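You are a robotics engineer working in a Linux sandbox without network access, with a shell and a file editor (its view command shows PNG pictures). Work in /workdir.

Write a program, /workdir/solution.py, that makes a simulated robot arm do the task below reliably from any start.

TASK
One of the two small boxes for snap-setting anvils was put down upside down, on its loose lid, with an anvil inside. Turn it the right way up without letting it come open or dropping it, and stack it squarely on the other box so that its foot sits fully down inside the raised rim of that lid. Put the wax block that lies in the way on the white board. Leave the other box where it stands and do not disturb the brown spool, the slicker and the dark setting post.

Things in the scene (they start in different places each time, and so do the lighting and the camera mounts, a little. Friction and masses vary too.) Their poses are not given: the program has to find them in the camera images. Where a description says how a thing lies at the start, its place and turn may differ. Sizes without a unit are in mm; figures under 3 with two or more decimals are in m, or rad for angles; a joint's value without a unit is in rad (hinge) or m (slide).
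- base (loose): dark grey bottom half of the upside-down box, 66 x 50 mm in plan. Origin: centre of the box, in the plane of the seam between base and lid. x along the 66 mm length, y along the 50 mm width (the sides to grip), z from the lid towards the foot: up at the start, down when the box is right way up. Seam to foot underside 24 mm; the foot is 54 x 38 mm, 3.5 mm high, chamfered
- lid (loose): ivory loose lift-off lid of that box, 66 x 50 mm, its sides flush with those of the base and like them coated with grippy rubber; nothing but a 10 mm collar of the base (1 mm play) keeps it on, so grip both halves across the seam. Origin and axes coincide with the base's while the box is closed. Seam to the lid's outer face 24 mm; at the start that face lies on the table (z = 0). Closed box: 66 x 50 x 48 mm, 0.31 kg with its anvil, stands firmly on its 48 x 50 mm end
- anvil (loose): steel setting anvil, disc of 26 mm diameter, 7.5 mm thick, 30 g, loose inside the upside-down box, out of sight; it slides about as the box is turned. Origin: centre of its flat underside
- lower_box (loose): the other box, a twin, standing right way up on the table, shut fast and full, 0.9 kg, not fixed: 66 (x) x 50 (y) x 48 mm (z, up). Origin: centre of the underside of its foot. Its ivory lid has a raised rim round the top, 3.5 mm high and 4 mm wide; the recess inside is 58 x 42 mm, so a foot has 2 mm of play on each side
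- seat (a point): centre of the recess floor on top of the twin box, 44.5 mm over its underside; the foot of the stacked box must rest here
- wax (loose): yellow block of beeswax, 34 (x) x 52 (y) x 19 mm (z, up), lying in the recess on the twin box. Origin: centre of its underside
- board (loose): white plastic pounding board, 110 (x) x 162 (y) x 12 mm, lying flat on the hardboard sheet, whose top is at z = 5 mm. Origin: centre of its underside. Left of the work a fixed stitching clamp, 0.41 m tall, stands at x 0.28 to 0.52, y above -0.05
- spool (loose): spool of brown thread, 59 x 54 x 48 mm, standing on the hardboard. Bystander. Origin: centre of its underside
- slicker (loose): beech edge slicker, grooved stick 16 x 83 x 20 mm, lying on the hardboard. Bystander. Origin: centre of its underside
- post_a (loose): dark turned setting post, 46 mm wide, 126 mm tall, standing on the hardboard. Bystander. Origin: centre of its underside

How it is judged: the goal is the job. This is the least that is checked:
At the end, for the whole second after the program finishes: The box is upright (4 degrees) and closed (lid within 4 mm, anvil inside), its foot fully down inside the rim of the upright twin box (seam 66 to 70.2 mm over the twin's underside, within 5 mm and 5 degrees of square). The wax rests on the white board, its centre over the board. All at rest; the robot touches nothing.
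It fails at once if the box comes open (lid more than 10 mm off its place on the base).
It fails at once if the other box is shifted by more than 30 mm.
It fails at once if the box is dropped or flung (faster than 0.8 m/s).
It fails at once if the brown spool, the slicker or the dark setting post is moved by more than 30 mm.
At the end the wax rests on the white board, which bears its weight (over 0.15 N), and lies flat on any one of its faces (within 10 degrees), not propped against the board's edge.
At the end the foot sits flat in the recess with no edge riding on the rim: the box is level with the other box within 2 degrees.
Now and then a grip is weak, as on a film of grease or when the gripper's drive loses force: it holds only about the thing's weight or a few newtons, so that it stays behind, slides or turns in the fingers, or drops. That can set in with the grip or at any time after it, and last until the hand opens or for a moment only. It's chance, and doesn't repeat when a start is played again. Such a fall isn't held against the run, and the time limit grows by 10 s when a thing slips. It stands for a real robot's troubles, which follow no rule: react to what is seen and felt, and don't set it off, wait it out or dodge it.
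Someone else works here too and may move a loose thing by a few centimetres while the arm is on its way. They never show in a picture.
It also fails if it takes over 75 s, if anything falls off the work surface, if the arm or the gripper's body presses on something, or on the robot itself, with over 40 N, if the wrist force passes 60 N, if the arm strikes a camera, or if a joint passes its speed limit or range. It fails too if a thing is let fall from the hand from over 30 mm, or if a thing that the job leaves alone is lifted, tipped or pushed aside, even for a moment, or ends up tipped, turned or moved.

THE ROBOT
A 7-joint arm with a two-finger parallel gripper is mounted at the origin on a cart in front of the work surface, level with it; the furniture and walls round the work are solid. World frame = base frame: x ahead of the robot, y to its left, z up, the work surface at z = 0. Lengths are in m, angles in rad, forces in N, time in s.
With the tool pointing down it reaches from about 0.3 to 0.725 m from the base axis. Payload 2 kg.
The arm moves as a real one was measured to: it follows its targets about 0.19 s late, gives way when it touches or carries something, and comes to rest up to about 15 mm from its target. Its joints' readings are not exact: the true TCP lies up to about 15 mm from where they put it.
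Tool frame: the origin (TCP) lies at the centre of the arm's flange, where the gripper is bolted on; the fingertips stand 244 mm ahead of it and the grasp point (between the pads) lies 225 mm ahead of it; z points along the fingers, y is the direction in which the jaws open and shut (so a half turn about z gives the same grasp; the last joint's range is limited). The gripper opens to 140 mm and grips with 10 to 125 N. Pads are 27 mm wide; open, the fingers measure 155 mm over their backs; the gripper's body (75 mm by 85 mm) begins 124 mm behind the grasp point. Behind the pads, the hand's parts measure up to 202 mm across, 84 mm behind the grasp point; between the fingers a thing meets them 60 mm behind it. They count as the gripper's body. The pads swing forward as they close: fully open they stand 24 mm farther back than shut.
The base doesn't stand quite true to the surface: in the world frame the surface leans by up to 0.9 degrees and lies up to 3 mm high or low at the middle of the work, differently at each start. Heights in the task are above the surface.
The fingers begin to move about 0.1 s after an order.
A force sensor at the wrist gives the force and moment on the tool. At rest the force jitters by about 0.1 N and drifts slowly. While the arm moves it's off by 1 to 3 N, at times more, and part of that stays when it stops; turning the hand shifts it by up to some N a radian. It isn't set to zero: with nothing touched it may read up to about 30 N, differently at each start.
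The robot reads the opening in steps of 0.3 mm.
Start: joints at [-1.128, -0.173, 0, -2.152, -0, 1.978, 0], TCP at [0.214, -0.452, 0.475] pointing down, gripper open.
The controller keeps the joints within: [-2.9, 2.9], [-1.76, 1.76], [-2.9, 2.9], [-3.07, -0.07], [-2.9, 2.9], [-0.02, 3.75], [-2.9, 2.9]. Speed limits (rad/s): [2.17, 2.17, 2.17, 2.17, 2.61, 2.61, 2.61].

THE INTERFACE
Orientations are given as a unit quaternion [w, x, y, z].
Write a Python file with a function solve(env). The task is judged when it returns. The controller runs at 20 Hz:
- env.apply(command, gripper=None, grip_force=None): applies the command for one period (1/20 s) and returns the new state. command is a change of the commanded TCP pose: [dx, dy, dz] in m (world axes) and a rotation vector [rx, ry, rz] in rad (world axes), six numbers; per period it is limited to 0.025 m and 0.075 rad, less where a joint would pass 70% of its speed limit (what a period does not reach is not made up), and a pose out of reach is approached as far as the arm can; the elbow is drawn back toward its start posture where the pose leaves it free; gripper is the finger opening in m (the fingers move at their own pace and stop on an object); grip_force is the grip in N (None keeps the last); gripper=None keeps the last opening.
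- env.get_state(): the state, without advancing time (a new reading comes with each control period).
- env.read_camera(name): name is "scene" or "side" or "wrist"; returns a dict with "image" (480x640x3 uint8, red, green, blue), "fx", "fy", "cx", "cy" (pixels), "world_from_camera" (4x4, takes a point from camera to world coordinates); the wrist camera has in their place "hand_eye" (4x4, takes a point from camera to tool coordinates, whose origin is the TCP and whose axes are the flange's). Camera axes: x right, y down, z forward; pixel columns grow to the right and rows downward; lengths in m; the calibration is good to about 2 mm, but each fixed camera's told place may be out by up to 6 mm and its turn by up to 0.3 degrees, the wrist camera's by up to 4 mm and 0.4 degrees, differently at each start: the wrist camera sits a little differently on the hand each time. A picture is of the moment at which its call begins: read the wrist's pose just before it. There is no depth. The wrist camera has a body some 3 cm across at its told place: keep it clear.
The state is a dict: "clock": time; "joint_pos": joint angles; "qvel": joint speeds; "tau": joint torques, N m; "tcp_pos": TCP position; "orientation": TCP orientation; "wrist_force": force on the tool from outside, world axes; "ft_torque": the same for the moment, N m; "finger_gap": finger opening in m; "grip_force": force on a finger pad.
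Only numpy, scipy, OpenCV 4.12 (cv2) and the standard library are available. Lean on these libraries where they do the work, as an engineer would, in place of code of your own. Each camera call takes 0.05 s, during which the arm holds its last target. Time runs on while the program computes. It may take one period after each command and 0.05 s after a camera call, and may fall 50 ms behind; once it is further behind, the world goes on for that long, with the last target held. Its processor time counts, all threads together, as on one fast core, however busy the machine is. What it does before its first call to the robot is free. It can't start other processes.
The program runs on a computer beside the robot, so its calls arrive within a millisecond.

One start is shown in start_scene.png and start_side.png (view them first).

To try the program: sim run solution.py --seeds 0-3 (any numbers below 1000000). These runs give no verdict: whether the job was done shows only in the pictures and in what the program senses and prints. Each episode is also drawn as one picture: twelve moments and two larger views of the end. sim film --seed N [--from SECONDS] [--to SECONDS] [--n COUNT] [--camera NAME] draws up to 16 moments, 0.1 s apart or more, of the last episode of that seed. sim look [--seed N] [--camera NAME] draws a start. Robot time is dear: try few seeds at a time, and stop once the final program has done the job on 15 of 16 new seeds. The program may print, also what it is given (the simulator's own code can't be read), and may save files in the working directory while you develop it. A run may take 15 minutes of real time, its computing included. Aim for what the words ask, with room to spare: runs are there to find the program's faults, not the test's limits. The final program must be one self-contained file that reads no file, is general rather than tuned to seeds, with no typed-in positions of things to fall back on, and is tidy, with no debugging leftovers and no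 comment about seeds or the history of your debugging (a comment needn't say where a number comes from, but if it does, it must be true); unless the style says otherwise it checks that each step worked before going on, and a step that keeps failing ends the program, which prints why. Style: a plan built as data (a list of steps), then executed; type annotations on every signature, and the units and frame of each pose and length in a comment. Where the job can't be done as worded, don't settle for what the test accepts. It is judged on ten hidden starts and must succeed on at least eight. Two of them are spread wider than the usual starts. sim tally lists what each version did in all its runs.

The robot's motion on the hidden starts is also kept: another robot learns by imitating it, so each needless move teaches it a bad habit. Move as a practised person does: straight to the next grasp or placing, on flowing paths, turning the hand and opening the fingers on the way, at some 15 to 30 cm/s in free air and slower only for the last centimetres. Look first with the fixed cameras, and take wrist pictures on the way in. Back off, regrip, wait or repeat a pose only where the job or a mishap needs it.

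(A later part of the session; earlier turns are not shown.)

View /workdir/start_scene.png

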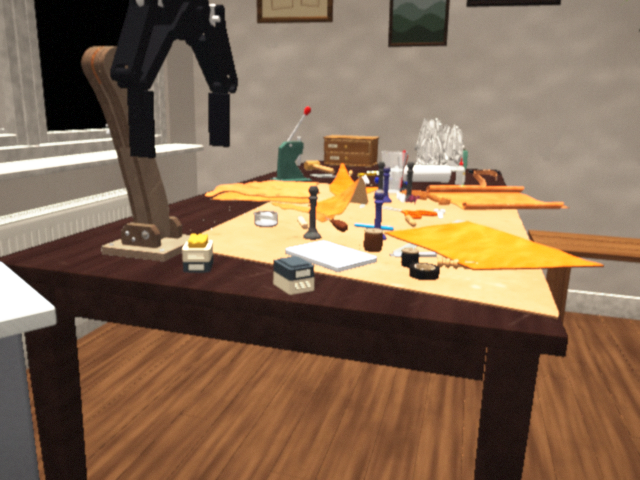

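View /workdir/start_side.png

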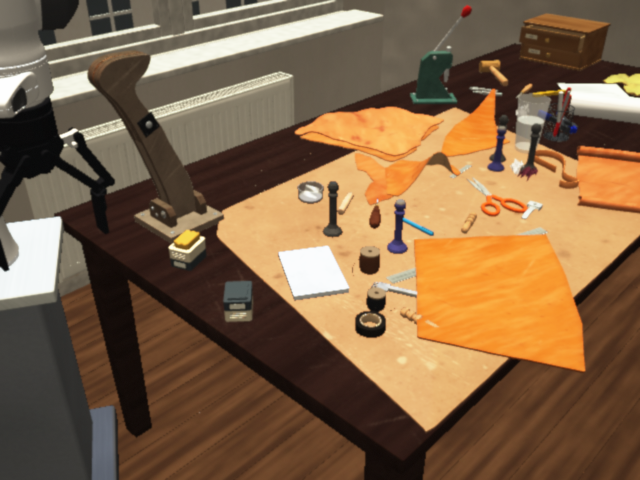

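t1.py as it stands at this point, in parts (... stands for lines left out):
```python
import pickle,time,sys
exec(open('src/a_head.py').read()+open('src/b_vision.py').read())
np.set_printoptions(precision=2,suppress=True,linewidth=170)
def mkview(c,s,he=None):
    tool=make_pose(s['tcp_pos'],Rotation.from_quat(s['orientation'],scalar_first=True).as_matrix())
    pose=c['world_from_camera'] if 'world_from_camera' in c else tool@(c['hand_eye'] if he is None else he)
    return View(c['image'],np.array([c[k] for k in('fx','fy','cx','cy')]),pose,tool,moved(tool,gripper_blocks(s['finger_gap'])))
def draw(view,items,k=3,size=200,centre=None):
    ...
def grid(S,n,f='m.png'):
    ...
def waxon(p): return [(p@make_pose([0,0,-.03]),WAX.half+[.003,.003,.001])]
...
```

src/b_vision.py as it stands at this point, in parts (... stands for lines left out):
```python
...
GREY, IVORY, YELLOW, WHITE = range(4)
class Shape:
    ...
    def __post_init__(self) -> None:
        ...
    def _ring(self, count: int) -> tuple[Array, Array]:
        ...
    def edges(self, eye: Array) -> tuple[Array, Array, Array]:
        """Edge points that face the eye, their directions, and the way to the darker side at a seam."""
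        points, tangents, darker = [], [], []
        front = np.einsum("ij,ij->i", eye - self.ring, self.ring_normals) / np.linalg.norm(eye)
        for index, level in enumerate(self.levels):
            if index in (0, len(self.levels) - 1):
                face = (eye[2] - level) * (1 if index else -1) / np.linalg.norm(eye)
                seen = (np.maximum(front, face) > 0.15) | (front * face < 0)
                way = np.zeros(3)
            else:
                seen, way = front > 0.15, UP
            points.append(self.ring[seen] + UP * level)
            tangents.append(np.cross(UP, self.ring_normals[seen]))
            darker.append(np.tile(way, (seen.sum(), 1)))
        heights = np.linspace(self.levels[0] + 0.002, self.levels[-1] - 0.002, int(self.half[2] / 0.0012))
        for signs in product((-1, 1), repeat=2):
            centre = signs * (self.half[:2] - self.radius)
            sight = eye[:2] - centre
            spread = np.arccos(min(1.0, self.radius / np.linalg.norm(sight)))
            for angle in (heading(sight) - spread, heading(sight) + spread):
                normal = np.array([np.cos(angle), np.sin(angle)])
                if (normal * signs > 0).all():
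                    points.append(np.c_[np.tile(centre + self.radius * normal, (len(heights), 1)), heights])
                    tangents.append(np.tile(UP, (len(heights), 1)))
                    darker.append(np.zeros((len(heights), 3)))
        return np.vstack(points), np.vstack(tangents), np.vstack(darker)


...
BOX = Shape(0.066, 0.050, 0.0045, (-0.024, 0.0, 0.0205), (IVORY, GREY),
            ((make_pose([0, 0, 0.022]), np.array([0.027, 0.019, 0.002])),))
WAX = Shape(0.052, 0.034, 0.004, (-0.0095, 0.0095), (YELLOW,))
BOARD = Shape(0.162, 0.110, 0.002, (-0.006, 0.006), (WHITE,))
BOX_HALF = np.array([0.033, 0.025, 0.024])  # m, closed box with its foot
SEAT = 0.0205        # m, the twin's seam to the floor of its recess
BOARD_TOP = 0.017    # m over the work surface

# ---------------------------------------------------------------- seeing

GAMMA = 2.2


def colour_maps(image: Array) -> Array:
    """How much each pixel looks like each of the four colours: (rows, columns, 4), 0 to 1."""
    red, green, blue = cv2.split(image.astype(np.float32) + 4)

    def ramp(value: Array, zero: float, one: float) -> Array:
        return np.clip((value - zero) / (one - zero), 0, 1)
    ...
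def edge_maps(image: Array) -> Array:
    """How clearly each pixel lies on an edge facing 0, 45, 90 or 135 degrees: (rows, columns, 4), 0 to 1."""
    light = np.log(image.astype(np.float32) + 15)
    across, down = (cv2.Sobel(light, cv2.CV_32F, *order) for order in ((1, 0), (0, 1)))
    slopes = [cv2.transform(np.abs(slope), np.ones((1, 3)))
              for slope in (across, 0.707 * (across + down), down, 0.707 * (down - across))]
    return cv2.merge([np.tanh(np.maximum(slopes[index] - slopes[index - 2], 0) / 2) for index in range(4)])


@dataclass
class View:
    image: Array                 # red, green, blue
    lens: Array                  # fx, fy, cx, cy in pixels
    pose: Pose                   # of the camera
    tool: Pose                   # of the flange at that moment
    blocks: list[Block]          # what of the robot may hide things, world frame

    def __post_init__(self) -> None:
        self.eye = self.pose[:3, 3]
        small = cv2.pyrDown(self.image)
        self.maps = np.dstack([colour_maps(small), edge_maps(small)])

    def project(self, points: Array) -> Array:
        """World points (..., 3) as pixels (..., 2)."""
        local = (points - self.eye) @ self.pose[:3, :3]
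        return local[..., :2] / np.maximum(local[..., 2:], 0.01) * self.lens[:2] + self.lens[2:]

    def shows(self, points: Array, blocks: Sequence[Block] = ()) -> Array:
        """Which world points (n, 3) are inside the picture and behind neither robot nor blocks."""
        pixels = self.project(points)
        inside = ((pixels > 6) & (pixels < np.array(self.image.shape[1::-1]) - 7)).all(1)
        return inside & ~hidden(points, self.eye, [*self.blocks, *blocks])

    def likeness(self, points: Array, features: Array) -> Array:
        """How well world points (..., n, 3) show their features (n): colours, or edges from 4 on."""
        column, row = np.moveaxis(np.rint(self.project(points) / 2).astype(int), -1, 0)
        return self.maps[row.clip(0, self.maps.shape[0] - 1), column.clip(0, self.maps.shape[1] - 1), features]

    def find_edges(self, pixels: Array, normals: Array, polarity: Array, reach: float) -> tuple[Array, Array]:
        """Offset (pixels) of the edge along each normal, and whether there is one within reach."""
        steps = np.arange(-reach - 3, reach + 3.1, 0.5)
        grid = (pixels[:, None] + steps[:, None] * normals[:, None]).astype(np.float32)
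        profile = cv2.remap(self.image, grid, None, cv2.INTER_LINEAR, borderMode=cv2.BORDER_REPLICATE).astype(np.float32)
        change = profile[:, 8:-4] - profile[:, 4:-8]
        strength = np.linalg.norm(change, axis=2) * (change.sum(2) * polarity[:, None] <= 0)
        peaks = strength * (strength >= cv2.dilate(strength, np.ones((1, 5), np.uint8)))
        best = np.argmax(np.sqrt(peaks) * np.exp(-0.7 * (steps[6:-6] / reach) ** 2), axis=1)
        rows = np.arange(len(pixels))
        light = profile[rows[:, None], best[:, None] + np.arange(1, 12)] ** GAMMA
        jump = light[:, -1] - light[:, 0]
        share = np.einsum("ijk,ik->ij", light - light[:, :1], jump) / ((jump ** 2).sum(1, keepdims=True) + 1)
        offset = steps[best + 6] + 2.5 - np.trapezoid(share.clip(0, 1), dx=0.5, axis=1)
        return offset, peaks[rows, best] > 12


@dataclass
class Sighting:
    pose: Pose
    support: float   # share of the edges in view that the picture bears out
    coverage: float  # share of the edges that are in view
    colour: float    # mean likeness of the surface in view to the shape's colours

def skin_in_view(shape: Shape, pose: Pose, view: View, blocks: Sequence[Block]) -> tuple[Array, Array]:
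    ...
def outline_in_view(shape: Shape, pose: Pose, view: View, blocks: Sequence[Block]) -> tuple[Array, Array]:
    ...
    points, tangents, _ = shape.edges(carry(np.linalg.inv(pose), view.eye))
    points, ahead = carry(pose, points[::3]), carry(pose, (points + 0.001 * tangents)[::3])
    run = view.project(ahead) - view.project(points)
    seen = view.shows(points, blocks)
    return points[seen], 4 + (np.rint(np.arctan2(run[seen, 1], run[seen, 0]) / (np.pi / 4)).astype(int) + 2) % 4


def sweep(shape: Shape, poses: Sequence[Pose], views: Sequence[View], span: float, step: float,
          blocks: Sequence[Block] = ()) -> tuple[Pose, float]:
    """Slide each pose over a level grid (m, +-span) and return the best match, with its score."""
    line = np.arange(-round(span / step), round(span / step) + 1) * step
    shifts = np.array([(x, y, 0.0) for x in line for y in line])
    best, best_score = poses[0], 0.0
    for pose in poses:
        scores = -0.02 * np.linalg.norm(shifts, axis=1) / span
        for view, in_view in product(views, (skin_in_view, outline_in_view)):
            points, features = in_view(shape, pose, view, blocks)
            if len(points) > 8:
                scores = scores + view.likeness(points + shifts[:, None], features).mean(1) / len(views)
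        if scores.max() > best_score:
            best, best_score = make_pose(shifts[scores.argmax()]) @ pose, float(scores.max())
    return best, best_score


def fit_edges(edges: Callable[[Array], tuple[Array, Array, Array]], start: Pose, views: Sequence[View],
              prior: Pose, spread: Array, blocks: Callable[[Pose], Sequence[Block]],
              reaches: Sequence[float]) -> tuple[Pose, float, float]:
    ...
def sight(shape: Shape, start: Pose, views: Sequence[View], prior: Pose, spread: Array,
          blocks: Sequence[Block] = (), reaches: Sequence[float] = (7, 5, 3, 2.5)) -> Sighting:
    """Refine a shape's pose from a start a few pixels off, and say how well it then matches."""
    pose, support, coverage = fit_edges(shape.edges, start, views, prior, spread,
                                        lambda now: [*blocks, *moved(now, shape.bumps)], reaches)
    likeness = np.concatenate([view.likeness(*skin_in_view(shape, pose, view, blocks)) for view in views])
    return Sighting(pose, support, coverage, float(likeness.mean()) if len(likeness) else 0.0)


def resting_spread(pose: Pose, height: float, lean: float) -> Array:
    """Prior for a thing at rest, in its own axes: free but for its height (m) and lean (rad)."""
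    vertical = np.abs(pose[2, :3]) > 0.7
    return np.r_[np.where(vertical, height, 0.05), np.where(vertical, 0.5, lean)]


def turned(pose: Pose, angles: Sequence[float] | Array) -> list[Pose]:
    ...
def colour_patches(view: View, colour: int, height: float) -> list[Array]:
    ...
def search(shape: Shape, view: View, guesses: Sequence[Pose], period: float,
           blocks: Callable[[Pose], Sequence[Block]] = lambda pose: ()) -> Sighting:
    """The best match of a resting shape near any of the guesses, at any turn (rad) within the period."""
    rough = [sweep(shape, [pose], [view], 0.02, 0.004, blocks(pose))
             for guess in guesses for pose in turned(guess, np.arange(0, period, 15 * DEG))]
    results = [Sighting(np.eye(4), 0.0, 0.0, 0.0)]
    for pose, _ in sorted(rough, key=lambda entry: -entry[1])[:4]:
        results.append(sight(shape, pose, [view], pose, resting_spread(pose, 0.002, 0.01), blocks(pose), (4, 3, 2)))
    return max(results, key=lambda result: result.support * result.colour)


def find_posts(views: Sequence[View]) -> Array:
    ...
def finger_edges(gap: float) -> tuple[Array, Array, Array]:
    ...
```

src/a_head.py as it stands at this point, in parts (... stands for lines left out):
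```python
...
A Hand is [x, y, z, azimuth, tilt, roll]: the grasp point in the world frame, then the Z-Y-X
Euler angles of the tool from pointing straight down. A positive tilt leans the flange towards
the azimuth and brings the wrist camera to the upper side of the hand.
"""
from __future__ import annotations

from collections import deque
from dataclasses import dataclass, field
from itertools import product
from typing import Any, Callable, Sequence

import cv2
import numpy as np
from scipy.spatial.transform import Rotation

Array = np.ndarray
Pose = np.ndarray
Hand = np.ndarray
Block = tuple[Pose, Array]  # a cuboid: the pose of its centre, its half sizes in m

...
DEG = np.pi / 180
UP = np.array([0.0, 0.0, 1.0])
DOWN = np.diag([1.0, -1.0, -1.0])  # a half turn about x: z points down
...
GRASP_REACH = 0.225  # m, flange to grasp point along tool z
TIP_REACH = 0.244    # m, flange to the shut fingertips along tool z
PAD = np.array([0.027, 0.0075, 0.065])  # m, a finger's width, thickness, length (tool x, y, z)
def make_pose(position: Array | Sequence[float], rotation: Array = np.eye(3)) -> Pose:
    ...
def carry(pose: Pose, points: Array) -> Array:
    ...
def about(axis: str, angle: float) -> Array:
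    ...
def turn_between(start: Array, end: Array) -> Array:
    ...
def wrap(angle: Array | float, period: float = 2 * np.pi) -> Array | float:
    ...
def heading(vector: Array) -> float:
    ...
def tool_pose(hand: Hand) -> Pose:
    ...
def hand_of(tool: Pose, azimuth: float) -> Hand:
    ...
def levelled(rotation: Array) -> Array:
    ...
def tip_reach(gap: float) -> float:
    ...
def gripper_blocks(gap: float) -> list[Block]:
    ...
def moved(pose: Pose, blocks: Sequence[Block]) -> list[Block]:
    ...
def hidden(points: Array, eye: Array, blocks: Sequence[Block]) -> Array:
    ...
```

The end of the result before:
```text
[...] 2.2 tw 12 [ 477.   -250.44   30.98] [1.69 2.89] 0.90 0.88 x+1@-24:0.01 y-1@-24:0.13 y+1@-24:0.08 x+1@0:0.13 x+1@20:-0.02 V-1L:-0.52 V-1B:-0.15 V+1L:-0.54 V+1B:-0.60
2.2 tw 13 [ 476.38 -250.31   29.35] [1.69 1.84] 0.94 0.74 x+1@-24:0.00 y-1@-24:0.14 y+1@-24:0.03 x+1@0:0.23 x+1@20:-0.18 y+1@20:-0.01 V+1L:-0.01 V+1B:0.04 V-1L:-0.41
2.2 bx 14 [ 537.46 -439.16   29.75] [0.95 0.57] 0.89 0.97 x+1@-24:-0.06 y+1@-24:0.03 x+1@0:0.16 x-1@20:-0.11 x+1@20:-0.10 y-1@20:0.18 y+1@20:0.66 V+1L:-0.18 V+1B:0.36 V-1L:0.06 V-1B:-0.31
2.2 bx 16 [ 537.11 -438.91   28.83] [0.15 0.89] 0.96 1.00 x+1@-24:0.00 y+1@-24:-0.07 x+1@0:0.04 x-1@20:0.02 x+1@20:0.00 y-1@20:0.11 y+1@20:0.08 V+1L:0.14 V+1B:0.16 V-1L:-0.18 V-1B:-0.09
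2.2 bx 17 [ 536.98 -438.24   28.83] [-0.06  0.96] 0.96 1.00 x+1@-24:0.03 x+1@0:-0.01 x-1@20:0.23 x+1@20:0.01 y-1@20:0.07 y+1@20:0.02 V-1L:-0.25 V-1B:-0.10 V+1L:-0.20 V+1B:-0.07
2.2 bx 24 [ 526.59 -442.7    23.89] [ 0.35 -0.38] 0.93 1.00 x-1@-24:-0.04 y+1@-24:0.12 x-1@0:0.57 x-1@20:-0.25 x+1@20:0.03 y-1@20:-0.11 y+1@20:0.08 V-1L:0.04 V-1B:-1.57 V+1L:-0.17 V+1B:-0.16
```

```bash
cd /workdir; cat > t4.py <<'E'
from t1 import *
log,pics=pickle.load(open('d/p1.pkl','rb'))
W=[p for p in pics if p['name']=='wrist']
def line(c,s,a,b):
    v=mkview(c,s);a,b=np.array(a,float),np.array(b,float);P=np.linspace(a,b,120)
    for reach in(12,6,3):
        d=(P[-1]-P[0]);d/=np.linalg.norm(d);n=np.tile([-d[1],d[0]],(120,1))
        o,f=v.find_edges(P,n,np.zeros(120),reach);t=np.linspace(-1,1,120);w=f*1.
        for k in range(8): co=np.polyfit(t,o,1,w=w);w=f/(1+((o-np.polyval(co,t))/1.)**2)
        if reach>3:P=P+n*np.polyval(co,t)[:,None]
    for k in range(8): co=np.polyfit(t,o,2,w=w);w=f/(1+((o-np.polyval(co,t))/.3)**2)
    D=(P[60]-v.lens[2:])@n[0];L=np.linalg.norm(b-a)/2
    print(a,b,'sag %.2f k1 %.3f inl %.2f'%(co[0],co[0]/(D*L*L/v.lens[0]**2),w.mean()))
for i,a,b in[(16,(5,8),(280,192)),(17,(5,3),(280,200)),(10,(5,137),(240,245)),(13,(5,70),(150,128)),(9,(5,222),(130,312)),(0,(427,5),(421,260)),(3,(366,5),(435,270))]: line(W[i],W[i]['s'],a,b)
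for k in range(8):
    o=pickle.load(open(f'd/st{k}.pkl','rb'));line(o['wrist'],o['s'],(481,5),(473,270))
cv2.imwrite('m.png',np.hstack([W[0]['image'],pickle.load(open(f'd/st3.pkl','rb'))['wrist']['image']])[...,::-1])
E
python3 t4.py
```

```text
[5. 8.] [280. 192.] sag -6.61 k1 1.624 inl 0.03
[5. 3.] [280. 200.] sag -0.21 k1 0.072 inl 0.77
[  5. 137.] [240. 245.] sag 0.03 k1 0.010 inl 0.82
[ 5. 70.] [150. 128.] sag -0.00 k1 0.006 inl 0.83
 ** On entry to DLASCL parameter number  4 had an illegal value
 ** On entry to DLASCL parameter number  4 had an illegal value
 ** On entry to DLASCL parameter number  4 had an illegal value
 ** On entry to DLASCL parameter number  4 had an illegal value
 ** On entry to DLASCL parameter number  5 had an illegal value
 ** On entry to DLASCL parameter number  4 had an illegal value
numpy/lib/_polynomial_impl.py:674: RuntimeWarning: invalid value encountered in divide
  lhs /= scale
Traceback (most recent call last):
  File "/workdir/t4.py", line 14, in <module>
    for i,a,b in[(16,(5,8),(280,192)),(17,(5,3),(280,200)),(10,(5,137),(240,245)),(13,(5,70),(150,128)),(9,(5,222),(130,312)),(0,(427,5),(421,260)),(3,(366,5),(435,270))]: line(W[i],W[i]['s'],a,b)
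                                                                                                                                                                            ~~~~^^^^^^^^^^^^^^^^^^^^
  File "/workdir/t4.py", line 9, in line
    for k in range(8): co=np.polyfit(t,o,1,w=w);w=f/(1+((o-np.polyval(co,t))/1.)**2)
                          ~~~~~~~~~~^^^^^^^^^^^
numpy.linalg.LinAlgError: SVD did not converge in Linear Least Squares
```

```bash
cd /workdir; python3 - <<'E'
s=open('src/b_vision.py').read()
s=s.replace('''                seen = (np.maximum(front, face) > 0.15) | (front * face < 0)
''','''                seen = ((np.maximum(front, face) > 0.15) | (front * face < 0)) & (np.abs(front - 0.04) > 0.04)
''')
s=s.replace("if (normal * signs > 0).all():","if (normal * signs > 0).all() and np.linalg.norm(eye[:2]) > 0.45 * np.linalg.norm(eye):")
s=s.replace('''reach: float) -> tuple[Array, Array]:
        """Offset (pixels) of the edge along each normal, and whether there is one within reach."""''','''reach: float) -> tuple[Array, Array, Array]:
        """Along each normal: the edge's offset (pixels), whether one is within reach, and its glare.

        An overexposed face looks larger than it is; glare is the signed share of that shift.
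        """''')
s=s.replace('''        light = profile[rows[:, None], best[:, None] + np.arange(1, 12)] ** GAMMA
''','''        light = (profile[rows[:, None], best[:, None] + np.arange(1, 12)] / 255) ** GAMMA
''').replace("keepdims=True) + 1)","keepdims=True) + 1e-9)")
s=s.replace('''        return offset, peaks[rows, best] > 12
''','''        before, after = light[:, 0], light[:, -1]
        glare = (before[:, 1] > 0.97) * (1 + after.mean(1)) - (after[:, 1] > 0.97) * (1 + before.mean(1))
        return offset, peaks[rows, best] > 12, glare
''')
s=s.replace('''    support: float   # share''','''    error: Array     # covariance of the pose: 3 m, 3 rad, world axes
    support: float   # share''').replace('''    colour: float    # mean likeness of the surface in view to the shape's colours
''','''    colour: float = 0.0  # mean likeness of the surface in view to the shape's colours

    def sound(self, coverage: float) -> bool:
        return self.support > 0.55 and self.colour > 0.5 and self.coverage > coverage
''')
a=s.index('def sweep(');b=s.index('def resting_spread')
s=s[:a]+'''def sweep(shape: Shape, poses: Sequence[Pose], view: View, span: float, step: float,
          blocks: Sequence[Block], plane: Array = np.eye(3)[:2]) -> tuple[Pose, float]:
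    """Slide each pose over a grid (m, +-span along the plane's two axes): the best match and its score."""
    line = np.arange(-round(span / step), round(span / step) + 1) * step
    shifts = np.stack(np.meshgrid(line, line), -1).reshape(-1, 2) @ plane
    best, best_score = poses[0], 0.0
    for pose in poses:
        scores = -0.02 * np.linalg.norm(shifts, axis=1) / span
        for in_view in (skin_in_view, outline_in_view):
            points, features = in_view(shape, pose, view, blocks)
            if len(points) > 8:
                scores = scores + view.likeness(points + shifts[:, None], features).mean(1)
        if scores.max() > best_score:
            best, best_score = make_pose(shifts[scores.argmax()]) @ pose, float(scores.max())
    return best, best_score


def difference(start: Pose, end: Pose) -> Array:
    """Shift (m) and turn (rad) from one pose to another, world axes."""
    return np.r_[end[:3, 3] - start[:3, 3], turn_between(start, end)]


def stepped(pose: Pose, step: Array) -> Pose:
    """The pose shifted by step[:3] (m) and turned on the spot by step[3:6] (rad), world axes."""
    return make_pose(pose[:3, 3] + step[:3], Rotation.from_rotvec(step[3:6]).as_matrix() @ pose[:3, :3])


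def fit_edges(edges: Callable[[Array], tuple[Array, Array, Array]], start: Pose, view: View, prior: Pose,
              spread: Array, blocks: Callable[[Pose], Sequence[Block]], reaches: Sequence[float]) -> Sighting:
    """Fit a pose, and the shift that glare gives, to the picture's edges at shrinking reaches (pixels).

    The prior holds the pose within `spread` (3 m, 3 rad, along and about the prior's own axes).
    """
    pose = start
    axes = np.kron(np.eye(2), prior[:3, :3])
    stiffness = np.diag(np.r_[np.zeros(6), 0.3 ** -2])
    stiffness[:6, :6] = axes @ np.diag(spread ** -2.0) @ axes.T
    for reach in reaches:
        points, tangents, darker = edges(carry(np.linalg.inv(pose), view.eye))
        points = carry(pose, points)
        seen = view.shows(points, blocks(pose))
        if seen.sum() < 20:
            return Sighting(start, np.eye(6), 0.0, 0.0)
        points, pixels = points[seen], view.project(points[seen])
        flow = np.stack([view.project(points + 1e-5 * axis) - pixels for axis in np.eye(3)], 1) / 1e-5
        normals = np.einsum("ij,ijk->ik", tangents[seen] @ pose[:3, :3].T, flow)[:, ::-1] * (1, -1)
        normals /= np.linalg.norm(normals, axis=1, keepdims=True) + 1e-9
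        slope = np.einsum("ijk,ik->ij", flow, normals)
        polarity = np.sign(np.einsum("ij,ij->i", darker[seen] @ pose[:3, :3].T, slope))
        offset, found, glare = view.find_edges(pixels, normals, polarity, reach)
        slope, offset = np.c_[slope, np.cross(points - pose[:3, 3], slope), glare][found], offset[found]
        pull = stiffness @ np.r_[difference(pose, prior), GLARE]
        step = np.r_[np.zeros(6), GLARE]
        for scale in reach * np.array([0.8, 0.5, 0.35, 0.3, 0.3]):
            weight = 0.5 / (1 + ((offset - slope @ step) / scale) ** 2) ** 2
            error = np.linalg.inv(slope.T * weight @ slope + stiffness)
            step = error @ (slope.T @ (weight * offset) + pull)
        pose = stepped(pose, step)
    return Sighting(pose, error[:6, :6], (np.abs(offset - slope @ step) < 1.0).sum() / seen.sum(), seen.mean())


def sight(shape: Shape, start: Pose, view: View, prior: Pose, spread: Array, blocks: Sequence[Block],
          reaches: Sequence[float] = (7, 5, 3, 2.5)) -> Sighting:
    """Refine a shape's pose from a start a few pixels off, and say how well it then matches."""
    result = fit_edges(shape.edges, start, view, prior, spread,
                       lambda now: [*blocks, *moved(now, shape.bumps)], reaches)
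    likeness = view.likeness(*skin_in_view(shape, result.pose, view, blocks))
    result.colour = float(likeness.mean()) if len(likeness) else 0.0
    return result


'''+s[b:]
s=s.replace("GAMMA = 2.2\n","GAMMA = 2.2\nGLARE = 0.5  # pixels by which an overexposed face's edge usually looks too far out\n")
s=s.replace("[pose], [view], 0.02","[pose], view, 0.02").replace("pose, [view], pose,","pose, view, pose,").replace("Sighting(np.eye(4), 0.0, 0.0, 0.0)","Sighting(np.eye(4), np.eye(6), 0.0, 0.0)")
s+='''def calibrate_camera(view: View, gap: float) -> Pose:
    """The wrist camera's pose in the tool frame, corrected by where it sees the fingers."""
    origin = make_pose([0, 0, GRASP_REACH])
    points, tangents, darker = finger_edges(gap)
    told = view.tool @ origin
    found = fit_edges(lambda eye: (points - origin[:3, 3], tangents, darker), told, replace(view, blocks=[]),
                      told, np.full(6, 0.004), lambda pose: (), (12, 9, 6, 4, 3, 2))
    return origin @ np.linalg.inv(found.pose if found.support > 0.5 else told) @ view.pose


class Track:
    """A Kalman filter on the pose of one thing, fed by wrist pictures.

    The pose is in the world frame as the joint readings give it. Their error changes as the hand
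    travels and turns, so older pictures fade with that motion.
    """

    def __init__(self, shape: Shape, pose: Pose) -> None:
        self.shape, self.pose = shape, pose
        self.error = np.diag([0.02] * 3 + [0.1] * 3) ** 2
        self.tool = np.eye(4)          # flange pose at the last picture
        self.grip: Pose | None = None  # its pose in the tool frame while it is held
        self.misses = 99               # pictures since it was last made out

    def blocks(self, margin: float = 0.0015) -> list[Block]:
        return [(centre, half + margin) for centre, half in moved(self.pose, [self.shape.block, *self.shape.bumps])]

    def attach(self, tool: Pose) -> None:
        """Take it as gripped; closing on it may have shifted it."""
        self.tool, self.grip = tool, np.linalg.inv(tool) @ self.pose
        self.error = self.error + np.diag([0.002] * 3 + [0.03] * 3) ** 2
        self.pose = self._prior(self.pose, tool)[0]
        self.grip = np.linalg.inv(tool) @ self.pose

    def detach(self, tool: Pose) -> None:
        pose = tool @ self.grip
        self.pose, self.tool, self.grip = make_pose(pose[:3, 3], levelled(pose[:3, :3])), tool, None
        self.error = np.diag([0.004] * 3 + [0.05] * 3) ** 2

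    def predict(self, tool: Pose) -> None:
        motion = difference(self.tool, tool)
        if self.grip is None:
            travel, turn = np.linalg.norm(motion[:3]), np.linalg.norm(motion[3:])
            drift = [0.0002 + 0.01 * travel + 0.005 * turn] * 3 + [0.002 + 0.02 * turn] * 3
        else:
            axes = np.kron(np.eye(2), tool[:3, :3] @ self.tool[:3, :3].T)
            self.pose, self.error = tool @ self.grip, axes @ self.error @ axes.T
            drift = [0.0002] * 3 + [0.003] * 3
        self.error, self.tool = self.error + np.diag(drift) ** 2, tool

    def _prior(self, pose: Pose, tool: Pose) -> tuple[Pose, Array]:
        """The nearest pose that lies level or, when held, flat between the pads, and its spread."""
        if self.grip is None:
            return make_pose(pose[:3, 3], levelled(pose[:3, :3])), resting_spread(pose, 0.012, 0.015)
        jaw = tool[:3, 1]
        along = jaw @ pose[:3, :3]
        axis = np.abs(along) == np.abs(along).max()
        square = Rotation.align_vectors(jaw * np.sign(along[axis]), pose[:3, :3] @ axis)[0].as_matrix()
        centre = pose[:3, 3] - jaw * (jaw @ (pose[:3, 3] - tool[:3, 3]))
        return make_pose(centre, square @ pose[:3, :3]), np.r_[np.where(axis, 0.001, 0.02), np.where(axis, 0.3, 0.01)]

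    def _hunt(self, view: View, blocks: Sequence[Block]) -> Pose:
        """A rough pose for a thing that has been moved, or has slid between the pads."""
        if self.grip is None:
            rough = sweep(self.shape, turned(self.pose, np.array([0, -15, 15]) * DEG), view, 0.06, 0.005, blocks)[0]
            return sweep(self.shape, turned(rough, np.array([0, -7, 7]) * DEG), view, 0.006, 0.002, blocks)[0]
        turns = [stepped(self.pose, np.r_[0, 0, 0, angle * DEG * view.tool[:3, 1]]) for angle in range(-36, 37, 12)]
        return sweep(self.shape, turns, view, 0.024, 0.003, blocks, view.tool[:3, [0, 2]].T)[0]

    def update(self, view: View, blocks: Sequence[Block]) -> None:
        self.misses += 1
        found = sight(self.shape, self.pose, view, *self._prior(self.pose, view.tool), blocks)
        if found.coverage < 0.25:
            return
        if not found.sound(0.25) or found.support < 0.7:
            rough = self._hunt(view, blocks)
            other = sight(self.shape, rough, view, *self._prior(rough, view.tool), blocks)
            if other.sound(0.4) and other.support * other.colour > found.support * found.colour + 0.05:
                found = other
        if not found.sound(0.25):
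            return
        surprise = difference(self.pose, found.pose)
        doubt = np.linalg.inv(self.error + found.error + np.diag([0.0003] * 3 + [0.004] * 3) ** 2)
        if surprise @ doubt @ surprise > 60:
            self.pose, self.error = found.pose, found.error
        else:
            gain = self.error @ doubt
            self.pose, self.error = stepped(self.pose, gain @ surprise), self.error - gain @ self.error
        if self.grip is not None:
            self.grip = np.linalg.inv(view.tool) @ self.pose
        self.misses = 0


'''
open('src/b_vision.py','w').write(s)
s=open('src/a_head.py').read().replace("dataclass, field","dataclass, replace");open('src/a_head.py','w').write(s)
E
cat > src/c_plan.py <<'E'
# ---------------------------------------------------------------- the arm's reach

# Modified Denavit-Hartenberg rows (a in m, d in m, alpha in rad) from the base to the flange.
LINKS = [(0, 0.333, 0), (0, 0, -np.pi / 2), (0, 0.316, np.pi / 2), (0.0825, 0, np.pi / 2),
         (-0.0825, 0.384, -np.pi / 2), (0, 0, np.pi / 2), (0.088, 0.107, np.pi / 2)]
LINK_POSES = [make_pose([a, -d * np.sin(alpha), d * np.cos(alpha)], about("x", alpha)) for a, d, alpha in LINKS]
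JOINT_LOW = np.array([-2.9, -1.76, -2.9, -3.07, -2.9, -0.02, -2.9])  # rad
JOINT_HIGH = np.array([2.9, 1.76, 2.9, -0.07, 2.9, 3.75, 2.9])       # rad
JOINT_SPEED = np.array([2.17] * 4 + [2.61] * 3)                      # rad/s
POSTURE = np.array([-1.128, -0.173, 0, -2.152, 0, 1.978, 0])         # rad, what the elbow is drawn to
CLAMP: Block = (make_pose([0.40, 0.15, 0.0]), np.array([0.12, 0.20, 0.41]))  # its bounds as the task gives them
POST_TOP = 0.131  # m over the work surface


def arm_frames(joints: Array) -> Array:
    """World poses (n, 7, 4, 4) of the links for joint angles (n, 7); the last is the flange."""
    turns = np.tile(np.eye(4), joints.shape + (1, 1))
    turns[..., 0, 0] = turns[..., 1, 1] = np.cos(joints)
    turns[..., 1, 0], turns[..., 0, 1] = np.sin(joints), -np.sin(joints)
    frames = np.array(LINK_POSES) @ turns
    for index in range(1, 7):
        frames[:, index] = frames[:, index - 1] @ frames[:, index]
    return frames


def joint_steps(frames: Array, twist: Array, drift: Array) -> Array:
    """Joint changes (n, 7) nearest to `drift` that move the flange by `twist` (n, 6; m, rad, world)."""
    axes = frames[..., :3, 2]
    columns = np.concatenate([np.cross(axes, frames[:, -1:, :3, 3] - frames[..., :3, 3]), axes], 2)
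    rows = columns.transpose(0, 2, 1)
    lack = twist[..., None] - rows @ drift[..., None]
    return drift + (columns @ np.linalg.solve(rows @ columns + 1e-4 * np.eye(6), lack))[..., 0]


def postures(hands: Array) -> tuple[Array, Array]:
    """Joint angles (n, 7) that the arm would settle at for each Hand, and by how far (m) it misses."""
    tools = tool_pose(hands)
    bearing = np.arctan2(tools[:, 1, 3], tools[:, 0, 3])
    joints = np.tile([0, 0.4, 0, -1.9, 0, 2.2, 0], (len(hands), 1))
    joints[:, 0], joints[:, 6] = bearing, bearing - hands[:, 3]
    for pull in [0.3] * 7 + [0.0] * 3:
        frames = arm_frames(joints)
        turn = np.cross(frames[:, -1, :3, :3], tools[:, :3, :3], axis=1).sum(2) / 2
        twist = np.c_[tools[:, :3, 3] - frames[:, -1, :3, 3], turn]
        step = joint_steps(frames, twist, pull * (POSTURE - joints) * [0, 1, 1, 1, 1, 1, 0])
        joints = np.clip(joints + step / np.maximum(1, 2 * np.abs(step).max(1, keepdims=True)), JOINT_LOW, JOINT_HIGH)
    return joints, np.linalg.norm(twist * [1, 1, 1, 0.2, 0.2, 0.2], axis=1)


def distance_to(block: Block, points: Array) -> Array:
    """Signed distance (m) of world points (..., 3) from a block."""
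    beyond = np.abs((points - block[0][:3, 3]) @ block[0][:3, :3]) - block[1]
    return np.linalg.norm(np.maximum(beyond, 0), axis=-1) + np.minimum(beyond.max(-1), 0)


def gripper_balls(gap: float) -> Array:
    """Balls (x, y, z, radius; m, tool frame) round the fingers, links, body and camera."""
    tip, balls = tip_reach(gap), [(-0.076, 0, 0.021, 0.03), (0, 0, 0.0, 0.05), (0, 0, 0.07, 0.05)]
    for x, side in product((-0.01, 0.01), (-1, 1)):
        balls += [(x, side * (gap / 2 + 0.004), tip - back, 0.005) for back in (0.004, 0.025, 0.045)]
        balls += [(x, side * (gap / 2 + 0.018), tip - 0.075, 0.016), (x, side * (gap / 4 + 0.035), 0.12, 0.018)]
    return np.array(balls)


def shortfall(value: Array, wanted: float, least: float) -> Array:
    """A cost: 0 down to the wanted value, 2 at the least acceptable one, then rising steeply."""
    lack = np.maximum(wanted - value, 0) / (wanted - least)
    return 2 * lack ** 2 + 30 * np.maximum(lack - 1, 0)


def awkwardness(hands: Array, gap: float, obstacles: Sequence[Block], posts: Array) -> Array:
    """Cost (about seconds) of each Hand (..., 6) for being near the arm's limits or near other things."""
    flat = hands.reshape(-1, 6)
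    joints, miss = postures(flat)
    frames = arm_frames(joints)
    cost = shortfall(-miss, -0.002, -0.005) + shortfall(-joints[:, 3], 1.35, 0.8)
    cost += shortfall(np.minimum(joints - JOINT_LOW, JOINT_HIGH - joints).min(1), 0.4, 0.12)
    balls = gripper_balls(gap)
    centres = np.einsum("nij,kj->nki", frames[:, -1, :3, :3], balls[:, :3]) + frames[:, -1:, :3, 3]
    elbow, wrist = frames[:, 3, :3, 3], frames[:, 5, :3, 3]
    limb = [elbow + share * (wrist - elbow) for share in (0.25, 0.5, 0.75, 1.0)]
    limb += [frames[:, -1, :3, 3] - back * frames[:, -1, :3, 2] for back in (0.06, 0.13)]
    centres = np.concatenate([centres, np.stack(limb, 1)], 1)
    radii = np.r_[balls[:, 3], [0.065] * 4, 0.05, 0.05]
    cost += shortfall((distance_to(CLAMP, centres) - radii).min(1), 0.04, 0.0)
    for block in obstacles:
        cost += shortfall((distance_to(block, centres) - radii).min(1), 0.025, 0.006)
    if len(posts):
        aside = cKDTree(posts).query(centres[..., :2])[0] - 0.012
        clear = np.hypot(np.maximum(aside, 0), np.maximum(centres[..., 2] - POST_TOP, 0)) - radii
        cost += shortfall(clear.min(1), 0.05, 0.015)
    return cost.reshape(hands.shape[:-1])


# ---------------------------------------------------------------- the plan


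@dataclass(frozen=True)
class Pick:
    thing: str
    azimuth: float  # rad, of the Hand; trimmed to the thing's sides as it is seen on the way
    tilt: float     # rad, of the Hand


@dataclass(frozen=True)
class Place:
    thing: str
    onto: str       # "board", "table" or "twin"
    azimuth: float  # rad, of the Hand
    tilt: float     # rad, of the Hand
    spot: tuple[float, float] = (0.0, 0.0)  # m: board frame, or world axes from where it was picked up


Step = Pick | Place
PLAY = 0.022       # m by which the fingers open wider than the thing
BOX_BITE = 0.010   # m by which the fingertips pass the box's centre: both halves are held
SLANTS = np.array([35, 45, 55, 62]) * DEG  # tilts at which the box may be taken for a quarter turn
QUARTER = np.pi / 2
UNFIT = 60.0       # cost from which a plan is not tried


def half_sizes(shape: Shape) -> Array:
    return BOX_HALF if shape is BOX else shape.half


def half_height(shape: Shape, pose: Pose) -> float:
    return float(np.abs(pose[2, :3]) @ half_sizes(shape))


def jaw_axis(pose: Pose) -> int:
    """The thing's axis to shut the jaws along: its width, unless it lies on its side."""
    return 1 if abs(pose[2, 1]) < 0.7 else 0


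def azimuths(pose: Pose, axis: int) -> Array:
    """The two azimuths of the Hand that put the jaws along the pose's axis, within the wrist's turn."""
    bearing = heading(pose[:3, 3])
    return bearing + wrap(heading(pose[:3, axis]) + np.array([QUARTER, -QUARTER]) - bearing)


def hand_grid(points: Sequence[Array], turns: Array, tilts: Array) -> Array:
    """Hands (points, turns, tilts, 6) for every combination."""
    hands = [(*point, turn, tilt, 0.0) for point, turn, tilt in product(points, turns, tilts)]
    return np.array(hands).reshape(len(points), len(turns), len(tilts), 6)


def effort(start: Array, end: Array) -> Array:
    """Cost (about seconds) of going between Hands."""
    change = end - start
    return 3 * np.linalg.norm(change[..., :3], axis=-1) + 0.6 * np.abs(change[..., 3]) + 0.2 * np.abs(change[..., 4])


def plan_box(box: Pose, twin: Pose, posts: Array, start: Hand) -> tuple[list[Step], float]:
    """The cheapest steps that bring the box from any resting pose onto the twin, and their cost."""
    axis = jaw_axis(box)
    gap = 2 * BOX_HALF[axis] + PLAY
    others = [(twin, BOX_HALF)] if distance_to((twin, BOX_HALF), box[:3, 3] * [1, 1, 0]) > 0.01 else []
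    quarters = 2 if box[2, 2] > 0.7 else 0 if box[2, 2] < -0.7 else 1
    best: tuple[list[Step], float] = ([], np.inf)
    for sense in (1, -1) if quarters == 1 else (1,):
        takes = sense * SLANTS if quarters else np.array([-40, -30, -20]) * DEG
        gives = takes - sense * QUARTER * (quarters > 0)
        turns = azimuths(box, axis)
        if quarters == 1:  # the hand comes from the lid's side
            turns = turns[sense * np.cos(turns - heading(box[:3, 2])) < 0]
        first = hand_grid([box[:3, 3]], turns, takes)[0]
        last = hand_grid([twin[:3, 3] + UP * (SEAT + BOX_HALF[2])], azimuths(twin, axis), gives)[0]
        first_cost = awkwardness(first, gap, others, posts) + effort(start, first)
        # The camera sees the twin best from the low side of the hand.
        last_cost = awkwardness(last, gap, [], posts) + 1.5 * np.abs(gives + 33 * DEG)
        if quarters < 2:
            cost = first_cost[:, None] + last_cost + effort(first[:, None], last)
            a, b, tilt = np.unravel_index(cost.argmin(), cost.shape)
            steps = [Pick("box", *first[a, tilt, 3:5]), Place("box", "twin", *last[b, tilt, 3:5])]
            best = min(best, (steps, float(cost.min())), key=lambda plan: plan[1])
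            continue
        # It is stood on end where it lay or between there and the twin: that ground is flat and free.
        way = (twin[:3, 3] - box[:3, 3]) * [1, 1, 0]
        length = np.linalg.norm(way)
        shifts = [way * run / length for run in np.arange(0, max(length - 0.11, 0.01), 0.05)]
        spots = [box[:3, 3] + shift + UP * (BOX_HALF[0] - BOX_HALF[2]) for shift in shifts]
        headings = np.unique(turns[:, None] + np.arange(-60, 61, 20) * DEG)
        down, up = hand_grid(spots, headings, gives), hand_grid(spots, headings, takes)
        down_cost, up_cost = awkwardness(np.stack([down, up]), gap + 0.01, others, posts)
        before = first_cost[:, None, None] + effort(first[:, None, None], down) + down_cost
        after = last_cost[:, None, None] + effort(up, last[:, None, None]) + up_cost
        before, after = before + 0.5 * np.abs(takes - 45 * DEG), after
        cost = before.min((0, 3)) + after.min((0, 3))
        spot, turn = np.unravel_index(cost.argmin(), cost.shape)
        a, tilt = np.unravel_index(before[:, spot, turn].argmin(), first_cost.shape)
        b, retilt = np.unravel_index(after[:, spot, turn].argmin(), last_cost.shape)
        best = ([Pick("box", *first[a, tilt, 3:5]),
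                 Place("box", "table", *down[spot, turn, tilt, 3:5], tuple(shifts[spot][:2])),
                 Pick("box", *up[spot, turn, retilt, 3:5]),
                 Place("box", "twin", *last[b, retilt, 3:5])], float(cost.min()))
    return best


def plan_wax(wax: Pose, board: Pose, obstacles: Sequence[Block], posts: Array,
             start: Hand, then: Hand) -> tuple[list[Step], float]:
    """The cheapest steps that take the wax to the board between two Hands, and their cost."""
    axis = jaw_axis(wax)
    gap = 2 * WAX.half[axis] + PLAY
    tilts = np.array([-18, -9, 0, 9, 18]) * DEG
    spots = list(product((-0.04, -0.02, 0.0, 0.02, 0.04), (-0.016, 0.0, 0.016)))
    turns = azimuths(wax, axis)
    first = hand_grid([wax[:3, 3] + 0.018 * UP], turns, tilts)[0]
    last = hand_grid([carry(board, np.array([*spot, 0.034])) for spot in spots],
                     np.unique(turns[:, None] + np.array([-30, 0, 30]) * DEG), tilts)
    first_cost = awkwardness(first, gap, obstacles, posts) + effort(start, first) + 1.5 * np.abs(tilts)
    last_cost = awkwardness(last, gap, [], posts) + effort(last, then) + 8 * np.linalg.norm(spots, axis=1)[:, None, None]
    cost = first_cost[:, None, None] + effort(first[:, None, None], last) + last_cost
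    a, spot, b, tilt = np.unravel_index(cost.argmin(), cost.shape)
    return [Pick("wax", *first[a, tilt, 3:5]),
            Place("wax", "board", *last[spot, b, tilt, 3:5], spots[spot])], float(cost.min())


E
sed -i 's/^from scipy.spatial.transform/from scipy.spatial import cKDTree\n&/' src/a_head.py
sed -i "s/open('src\/b_vision.py').read())/open('src\/b_vision.py').read()+open('src\/c_plan.py').read())/" t1.py
cat > t5.py <<'E'
from t1 import *
for k in range(8):
    o=pickle.load(open(f'd/st{k}.pkl','rb'));v=mkview(o['wrist'],o['s']);he=calibrate_camera(v,o['s']['finger_gap']);print((he-o['wrist']['hand_eye'])[:3,3]*1e3)
rng=np.random.default_rng(0);start=np.array([.214,-.452,.25,-1.128,0,0]);posts=np.array([[.76,-.14],[.86,-.21]])
def rp():
    y=rng.uniform(-.5,-.14);return np.array([.44+(-.2-y)*.38+rng.uniform(-.025,.035),y,.024])
C=[]
for i in range(60):
    while 1:
        a,b=rp(),rp()
        if np.linalg.norm(a-b)>.09:break
    ya,yb=rng.uniform(10,95,2)
    box=make_pose(a,about('z',ya*DEG));tw=make_pose(b,about('z',yb*DEG)@DOWN);bd=make_pose([rng.uniform(.58,.73),rng.uniform(-.16,.02),.011],about('z',rng.uniform(70,130)*DEG))
    t=time.process_time();st,c=plan_box(box,tw,posts,start);sw,cw=plan_wax(tw@make_pose([0,0,-.03]),bd,[],posts,start,np.r_[a,st[0].azimuth,st[0].tilt,0]);t=time.process_time()-t
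    print(a[:2],'%2.0f'%ya,b[:2],'%2.0f'%yb,'| %.1f'%c,' '.join('%4.0f/%3.0f'%(s.azimuth/DEG,s.tilt/DEG) for s in st),'%.2f'%np.hypot(*st[1].spot),'| %.1f'%cw,bd[:2,3],' '.join('%4.0f/%3.0f'%(s.azimuth/DEG,s.tilt/DEG) for s in sw),'t%.2f'%t)
E
python3 t5.py
```

```text
[-1.3   0.41  0.64]
[-0.73 -3.34 -0.1 ]
[-1.98  0.58 -1.15]
[ 0.85 -0.5   1.04]
[ 1.7 -0.5 -3.6]
[ 4.08  0.26 -2.26]
[0.7  0.58 2.39]
[ 0.41 -1.33  0.41]
[ 0.46 -0.27] 79 [ 0.52 -0.49] 88 | 3.5 -101/ 62 -101/-28 -101/ 55  -92/-35 0.05 | 8.2 [ 0.67 -0.03]  -92/ 18  -92/ 18 t0.06
[ 0.45 -0.16] 13 [ 0.58 -0.5 ] 72 | 5.4 -167/ 62 -147/-28 -147/ 55 -108/-35 0.20 | 19.5 [ 0.61 -0.  ]   72/ 18  -78/ 18 t0.07
[ 0.51 -0.39] 67 [ 0.53 -0.49] 65 | 12.3   67/ 35   27/-55   27/ 45 -115/-45 0.00 | 6.8 [ 0.67 -0.09]   65/-18   65/-18 t0.05
[ 0.44 -0.15] 43 [ 0.48 -0.27] 21 | 15.4 -137/ 62  -17/-28  -17/ 35   21/-55 0.00 | 6.8 [ 0.69 -0.07] -159/ 18 -129/ 18 t0.05
[ 0.52 -0.33] 59 [ 0.42 -0.16] 37 | 5.5 -121/ 62 -121/-28 -121/ 55   37/-35 0.00 | 5.0 [ 0.67 -0.1 ] -143/ 18 -113/ 18 t0.05
[ 0.42 -0.18] 81 [ 0.45 -0.28] 77 | 43.1  -99/ 35   21/-55   21/ 35   77/-55 0.00 | 16.7 [ 0.62 -0.  ] -103/ 18  -73/ 18 t0.06
[ 0.56 -0.43] 63 [ 0.49 -0.37] 89 | 23.2 -117/ 45 -117/-45 -117/ 45  -91/-45 0.00 | 27.4 [0.65 0.01]  -91/ 18  -61/ 18 t0.05
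[ 0.51 -0.35] 49 [ 0.45 -0.14] 74 | 5.7 -131/ 62 -131/-28 -131/ 55   74/-35 0.00 | 5.2 [ 0.65 -0.06] -106/ 18 -106/ 18 t0.06
[ 0.52 -0.35] 20 [ 0.49 -0.24] 72 | 5.8   20/ 35   20/-55   20/ 35   72/-55 0.00 | 29.4 [0.72 0.01] -108/ 18  -78/ 18 t0.04
[ 0.55 -0.42] 56 [ 0.42 -0.17] 48 | 6.0   56/ 35   56/-55   56/ 35   48/-55 0.05 | 5.3 [ 0.72 -0.15]   48/ -9   48/ -9 t0.06
[ 0.42 -0.2 ] 92 [ 0.51 -0.38] 58 | 5.3  -88/ 62 -148/-28 -148/ 55 -122/-35 0.05 | 4.2 [ 0.62 -0.12] -122/ 18  -92/ 18 t0.06
[ 0.53 -0.45] 80 [ 0.41 -0.17] 45 | 5.9   80/ 35   60/-55   60/ 35   45/-55 0.05 | 5.2 [ 0.7  -0.16]   45/ -9   45/ -9 t0.07
[ 0.44 -0.22] 85 [ 0.54 -0.4 ] 53 | 4.5  -95/ 62 -155/-28 -155/ 55 -127/-35 0.05 | 36.1 [0.63 0.02] -127/ 18  -97/ 18 t0.06
[ 0.56 -0.43] 91 [ 0.46 -0.21] 89 | 6.4   91/ 35   51/-55   51/ 35   89/-55 0.05 | 16.8 [ 0.69 -0.01]   89/-18   89/-18 t0.06
[ 0.55 -0.45] 44 [ 0.44 -0.24] 87 | 5.4   44/ 35   44/-55   44/ 35   87/-55 0.00 | 6.1 [ 0.66 -0.06]  -93/ 18  -93/ 18 t0.06
[ 0.49 -0.31] 59 [ 0.58 -0.47] 11 | 5.1 -121/ 62 -101/-28 -101/ 55   11/-35 0.00 | 34.2 [0.7  0.02]   11/  9   11/  9 t0.06
[ 0.5  -0.38] 59 [ 0.45 -0.26] 61 | 4.8   59/ 35   59/-55   59/ 35   61/-55 0.00 | 5.2 [ 0.72 -0.15]   61/ -9   61/ -9 t0.05
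[ 0.44 -0.23] 72 [ 0.48 -0.36] 17 | 5.8 -108/ 45   12/-45   12/ 35   17/-55 0.00 | 33.2 [ 0.64 -0.  ]   17/ 18  -13/ 18 t0.06
[ 0.52 -0.47] 52 [ 0.45 -0.19] 24 | 5.5   52/ 35   52/-55   52/ 35   24/-55 0.05 | 6.2 [ 0.68 -0.1 ]   24/-18   54/-18 t0.06
[ 0.5  -0.33] 59 [ 0.43 -0.22] 27 | 4.9 -121/ 62 -121/-28 -121/ 55   27/-35 0.00 | 10.1 [ 0.7  -0.07] -153/ 18 -123/ 18 t0.05
[ 0.56 -0.43] 79 [ 0.45 -0.21] 61 | 5.7   79/ 35   59/-55   59/ 35   61/-55 0.05 | 20.7 [0.68 0.  ]   61/-18   91/-18 t0.06
[ 0.44 -0.2 ] 76 [ 0.54 -0.38] 51 | 4.5 -104/ 62 -144/-28 -144/ 62 -129/-28 0.10 | 20.6 [ 0.64 -0.  ] -129/ 18  -99/ 18 t0.07
[ 0.43 -0.21] 56 [ 0.5  -0.37] 20 | 4.5 -124/ 62 -164/-28 -164/ 62 -160/-28 0.05 | 4.4 [ 0.64 -0.16] -160/  9 -130/  9 t0.05
[ 0.45 -0.15] 93 [ 0.53 -0.35] 53 | 5.9  -87/ 62 -147/-28 -147/ 62 -127/-28 0.10 | 23.1 [0.69 0.  ] -127/ 18  -97/ 18 t0.05
[ 0.45 -0.19] 59 [ 0.53 -0.39] 18 | 4.7 -121/ 62 -161/-28 -161/ 62 -162/-28 0.10 | 4.6 [ 0.64 -0.15] -162/  9 -132/  9 t0.06
[ 0.5  -0.34] 34 [ 0.56 -0.45] 26 | 5.4 -146/ 62 -146/-28 -146/ 55   26/-35 0.00 | 14.9 [ 0.71 -0.06] -154/ 18 -124/ 18 t0.05
[ 0.41 -0.16] 24 [ 0.46 -0.32] 85 | 8.0 -156/ 55    4/-35    4/ 35   85/-55 0.05 | 7.3 [ 0.7  -0.06]  -95/ 18 -125/ 18 t0.06
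[ 0.48 -0.27] 59 [ 0.53 -0.47] 44 | 3.9 -121/ 62 -141/-28 -141/ 62 -136/-28 0.05 | 27.6 [0.73 0.01] -136/ 18 -106/ 18 t0.06
[ 0.49 -0.29] 71 [ 0.53 -0.45] 87 | 5.0 -109/ 55  -89/-35  -89/ 45  -93/-45 0.05 | 3.9 [ 0.63 -0.12]  -93/  9  -93/  9 t0.06
[ 0.48 -0.29] 12 [ 0.5  -0.41] 59 | 4.7 -168/ 62 -168/-28 -168/ 55 -121/-35 0.00 | 31.8 [0.61 0.02] -121/ 18  -91/ 18 t0.05
[ 0.49 -0.34] 65 [ 0.54 -0.42] 72 | 32.3   65/ 35   45/-55   45/ 45 -108/-45 0.00 | 5.2 [ 0.59 -0.1 ]   72/-18   72/-18 t0.05
[ 0.47 -0.35] 24 [ 0.56 -0.43] 82 | 4.1 -156/ 62 -136/-28 -136/ 55  -98/-35 0.00 | 7.5 [ 0.7  -0.09]  -98/ 18 -128/ 18 t0.05
[ 0.43 -0.23] 27 [ 0.49 -0.35] 90 | 5.7 -153/ 62 -153/-28 -153/ 55  -90/-35 0.00 | 3.6 [ 0.59 -0.16]  -90/  0 -120/  0 t0.04
[ 0.51 -0.29] 86 [ 0.46 -0.2 ] 64 | 6.8  -94/ 62  -74/-28  -74/ 35   64/-55 0.00 | 4.5 [ 0.63 -0.06] -116/ 18  -86/ 18 t0.04
[ 0.48 -0.26] 45 [ 0.55 -0.46] 62 | 4.2 -135/ 62 -155/-28 -155/ 55 -118/-35 0.05 | 7.7 [ 0.68 -0.05] -118/ 18 -118/ 18 t0.06
[ 0.48 -0.25] 67 [ 0.56 -0.43] 55 | 4.3 -113/ 62 -153/-28 -153/ 62 -125/-28 0.05 | 11.3 [ 0.71 -0.07] -125/ 18  -95/ 18 t0.06
[ 0.5  -0.41] 68 [ 0.48 -0.24] 41 | 4.8   68/ 35   48/-55   48/ 35   41/-55 0.00 | 7.0 [ 0.67 -0.06]   41/-18   71/-18 t0.06
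[ 0.49 -0.36] 14 [ 0.46 -0.18] 27 | 4.6   14/ 35   14/-55   14/ 35   27/-55 0.00 | 25.4 [ 0.68 -0.02]   27/-18   57/-18 t0.06
[ 0.51 -0.43] 28 [ 0.51 -0.32] 16 | 3.7 -152/ 62 -152/-28 -152/ 62 -164/-28 0.00 | 5.2 [ 0.66 -0.13] -164/  9 -134/  9 t0.05
[ 0.47 -0.22] 34 [ 0.49 -0.36] 41 | 5.9 -146/ 62 -166/-28 -166/ 55 -139/-35 0.00 | 5.5 [ 0.67 -0.06] -139/ 18 -109/ 18 t0.06
[ 0.48 -0.28] 56 [ 0.5  -0.38] 62 | 13.7 -124/ 35   16/-55   16/ 35   62/-55 0.00 | 4.7 [ 0.67 -0.09] -118/ 18 -118/ 18 t0.03
[ 0.47 -0.18] 51 [ 0.49 -0.41] 26 | 4.9 -129/ 62 -169/-28 -169/ 55 -154/-35 0.10 | 34.4 [0.73 0.  ]   26/  9   26/  9 t0.05
[ 0.47 -0.32] 22 [ 0.52 -0.39] 11 | 7.5 -158/ 62  -98/-28  -98/ 35   11/-55 0.00 | 33.8 [ 0.65 -0.02]   11/ 18   11/ 18 t0.05
[ 0.47 -0.22] 27 [ 0.5  -0.41] 47 | 4.4 -153/ 62 -153/-28 -153/ 55 -133/-35 0.05 | 4.4 [ 0.66 -0.12] -133/ 18 -133/ 18 t0.04
[ 0.43 -0.19] 71 [ 0.5  -0.32] 23 | 10.0 -109/ 45   11/-45   11/ 35   23/-55 0.00 | 25.9 [ 0.62 -0.03] -157/ 18 -127/ 18 t0.04
[ 0.43 -0.18] 30 [ 0.49 -0.35] 65 | 6.5 -150/ 62 -170/-28 -170/ 62 -115/-28 0.05 | 16.8 [ 0.62 -0.  ] -115/ 18  -85/ 18 t0.03
[ 0.47 -0.31] 42 [ 0.42 -0.21] 50 | 5.4 -138/ 62 -138/-28 -138/ 55   50/-35 0.00 | 4.4 [ 0.61 -0.1 ] -130/ 18 -130/ 18 t0.03
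[ 0.49 -0.4 ] 66 [ 0.47 -0.24] 68 | 4.9   66/ 35   46/-55   46/ 35   68/-55 0.00 | 4.8 [ 0.67 -0.14]   68/ -9   68/ -9 t0.05
[ 0.54 -0.5 ] 20 [ 0.49 -0.35] 46 | 4.7 -160/ 62 -140/-28 -140/ 55 -134/-35 0.00 | 5.7 [ 0.67 -0.09] -134/ 18 -134/ 18 t0.05
[ 0.51 -0.42] 46 [ 0.47 -0.23] 22 | 4.5 -134/ 55 -134/-35 -134/ 62 -158/-28 0.00 | 24.3 [ 0.68 -0.03] -158/ 18 -128/ 18 t0.04
[ 0.55 -0.4 ] 31 [ 0.54 -0.49] 72 | 28.6   31/ 35   51/-55   51/ 35 -108/-55 0.00 | 6.9 [ 0.66 -0.08] -108/ 18 -108/ 18 t0.04
[ 0.43 -0.23] 48 [ 0.54 -0.41] 85 | 4.4 -132/ 62 -152/-28 -152/ 55  -95/-35 0.10 | 8.4 [ 0.67 -0.02]  -95/ 18  -95/ 18 t0.04
[ 0.53 -0.45] 35 [ 0.49 -0.36] 46 | 4.3 -145/ 62 -145/-28 -145/ 55 -134/-35 0.00 | 13.9 [ 0.72 -0.08] -134/ 18 -104/ 18 t0.03
[ 0.53 -0.42] 31 [ 0.44 -0.21] 72 | 5.4   31/ 35   51/-55   51/ 35   72/-55 0.00 | 5.1 [ 0.65 -0.13] -108/  9  -78/  9 t0.04
[ 0.52 -0.44] 65 [ 0.52 -0.34] 33 | 6.1 -115/ 35   45/-55   45/ 35   33/-55 0.00 | 7.8 [ 0.69 -0.08] -147/ 18 -117/ 18 t0.03
[ 0.52 -0.35] 44 [ 0.57 -0.49] 52 | 3.9 -136/ 62 -136/-28 -136/ 62 -128/-28 0.00 | 29.8 [0.61 0.01] -128/ 18  -98/ 18 t0.03
[ 0.49 -0.3 ] 81 [ 0.44 -0.19] 55 | 5.5  -99/ 62  -79/-28  -79/ 45   55/-45 0.00 | 15.5 [ 0.72 -0.03] -125/ 18  -95/ 18 t0.03
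[ 0.45 -0.16] 62 [ 0.52 -0.46] 33 | 4.5 -118/ 62 -158/-28 -158/ 62 -147/-28 0.15 | 4.6 [ 0.64 -0.13] -147/  9 -117/  9 t0.04
[ 0.42 -0.19] 77 [ 0.48 -0.31] 50 | 18.8 -103/ 45   17/-45   17/ 35   50/-55 0.00 | 7.8 [ 0.69 -0.06] -130/ 18 -100/ 18 t0.03
[ 0.44 -0.22] 27 [ 0.49 -0.3 ] 13 | 7.2 -153/ 62  -33/-28  -33/ 35   13/-55 0.00 | 36.7 [ 0.73 -0.01] -167/  0 -137/  0 t0.03
```

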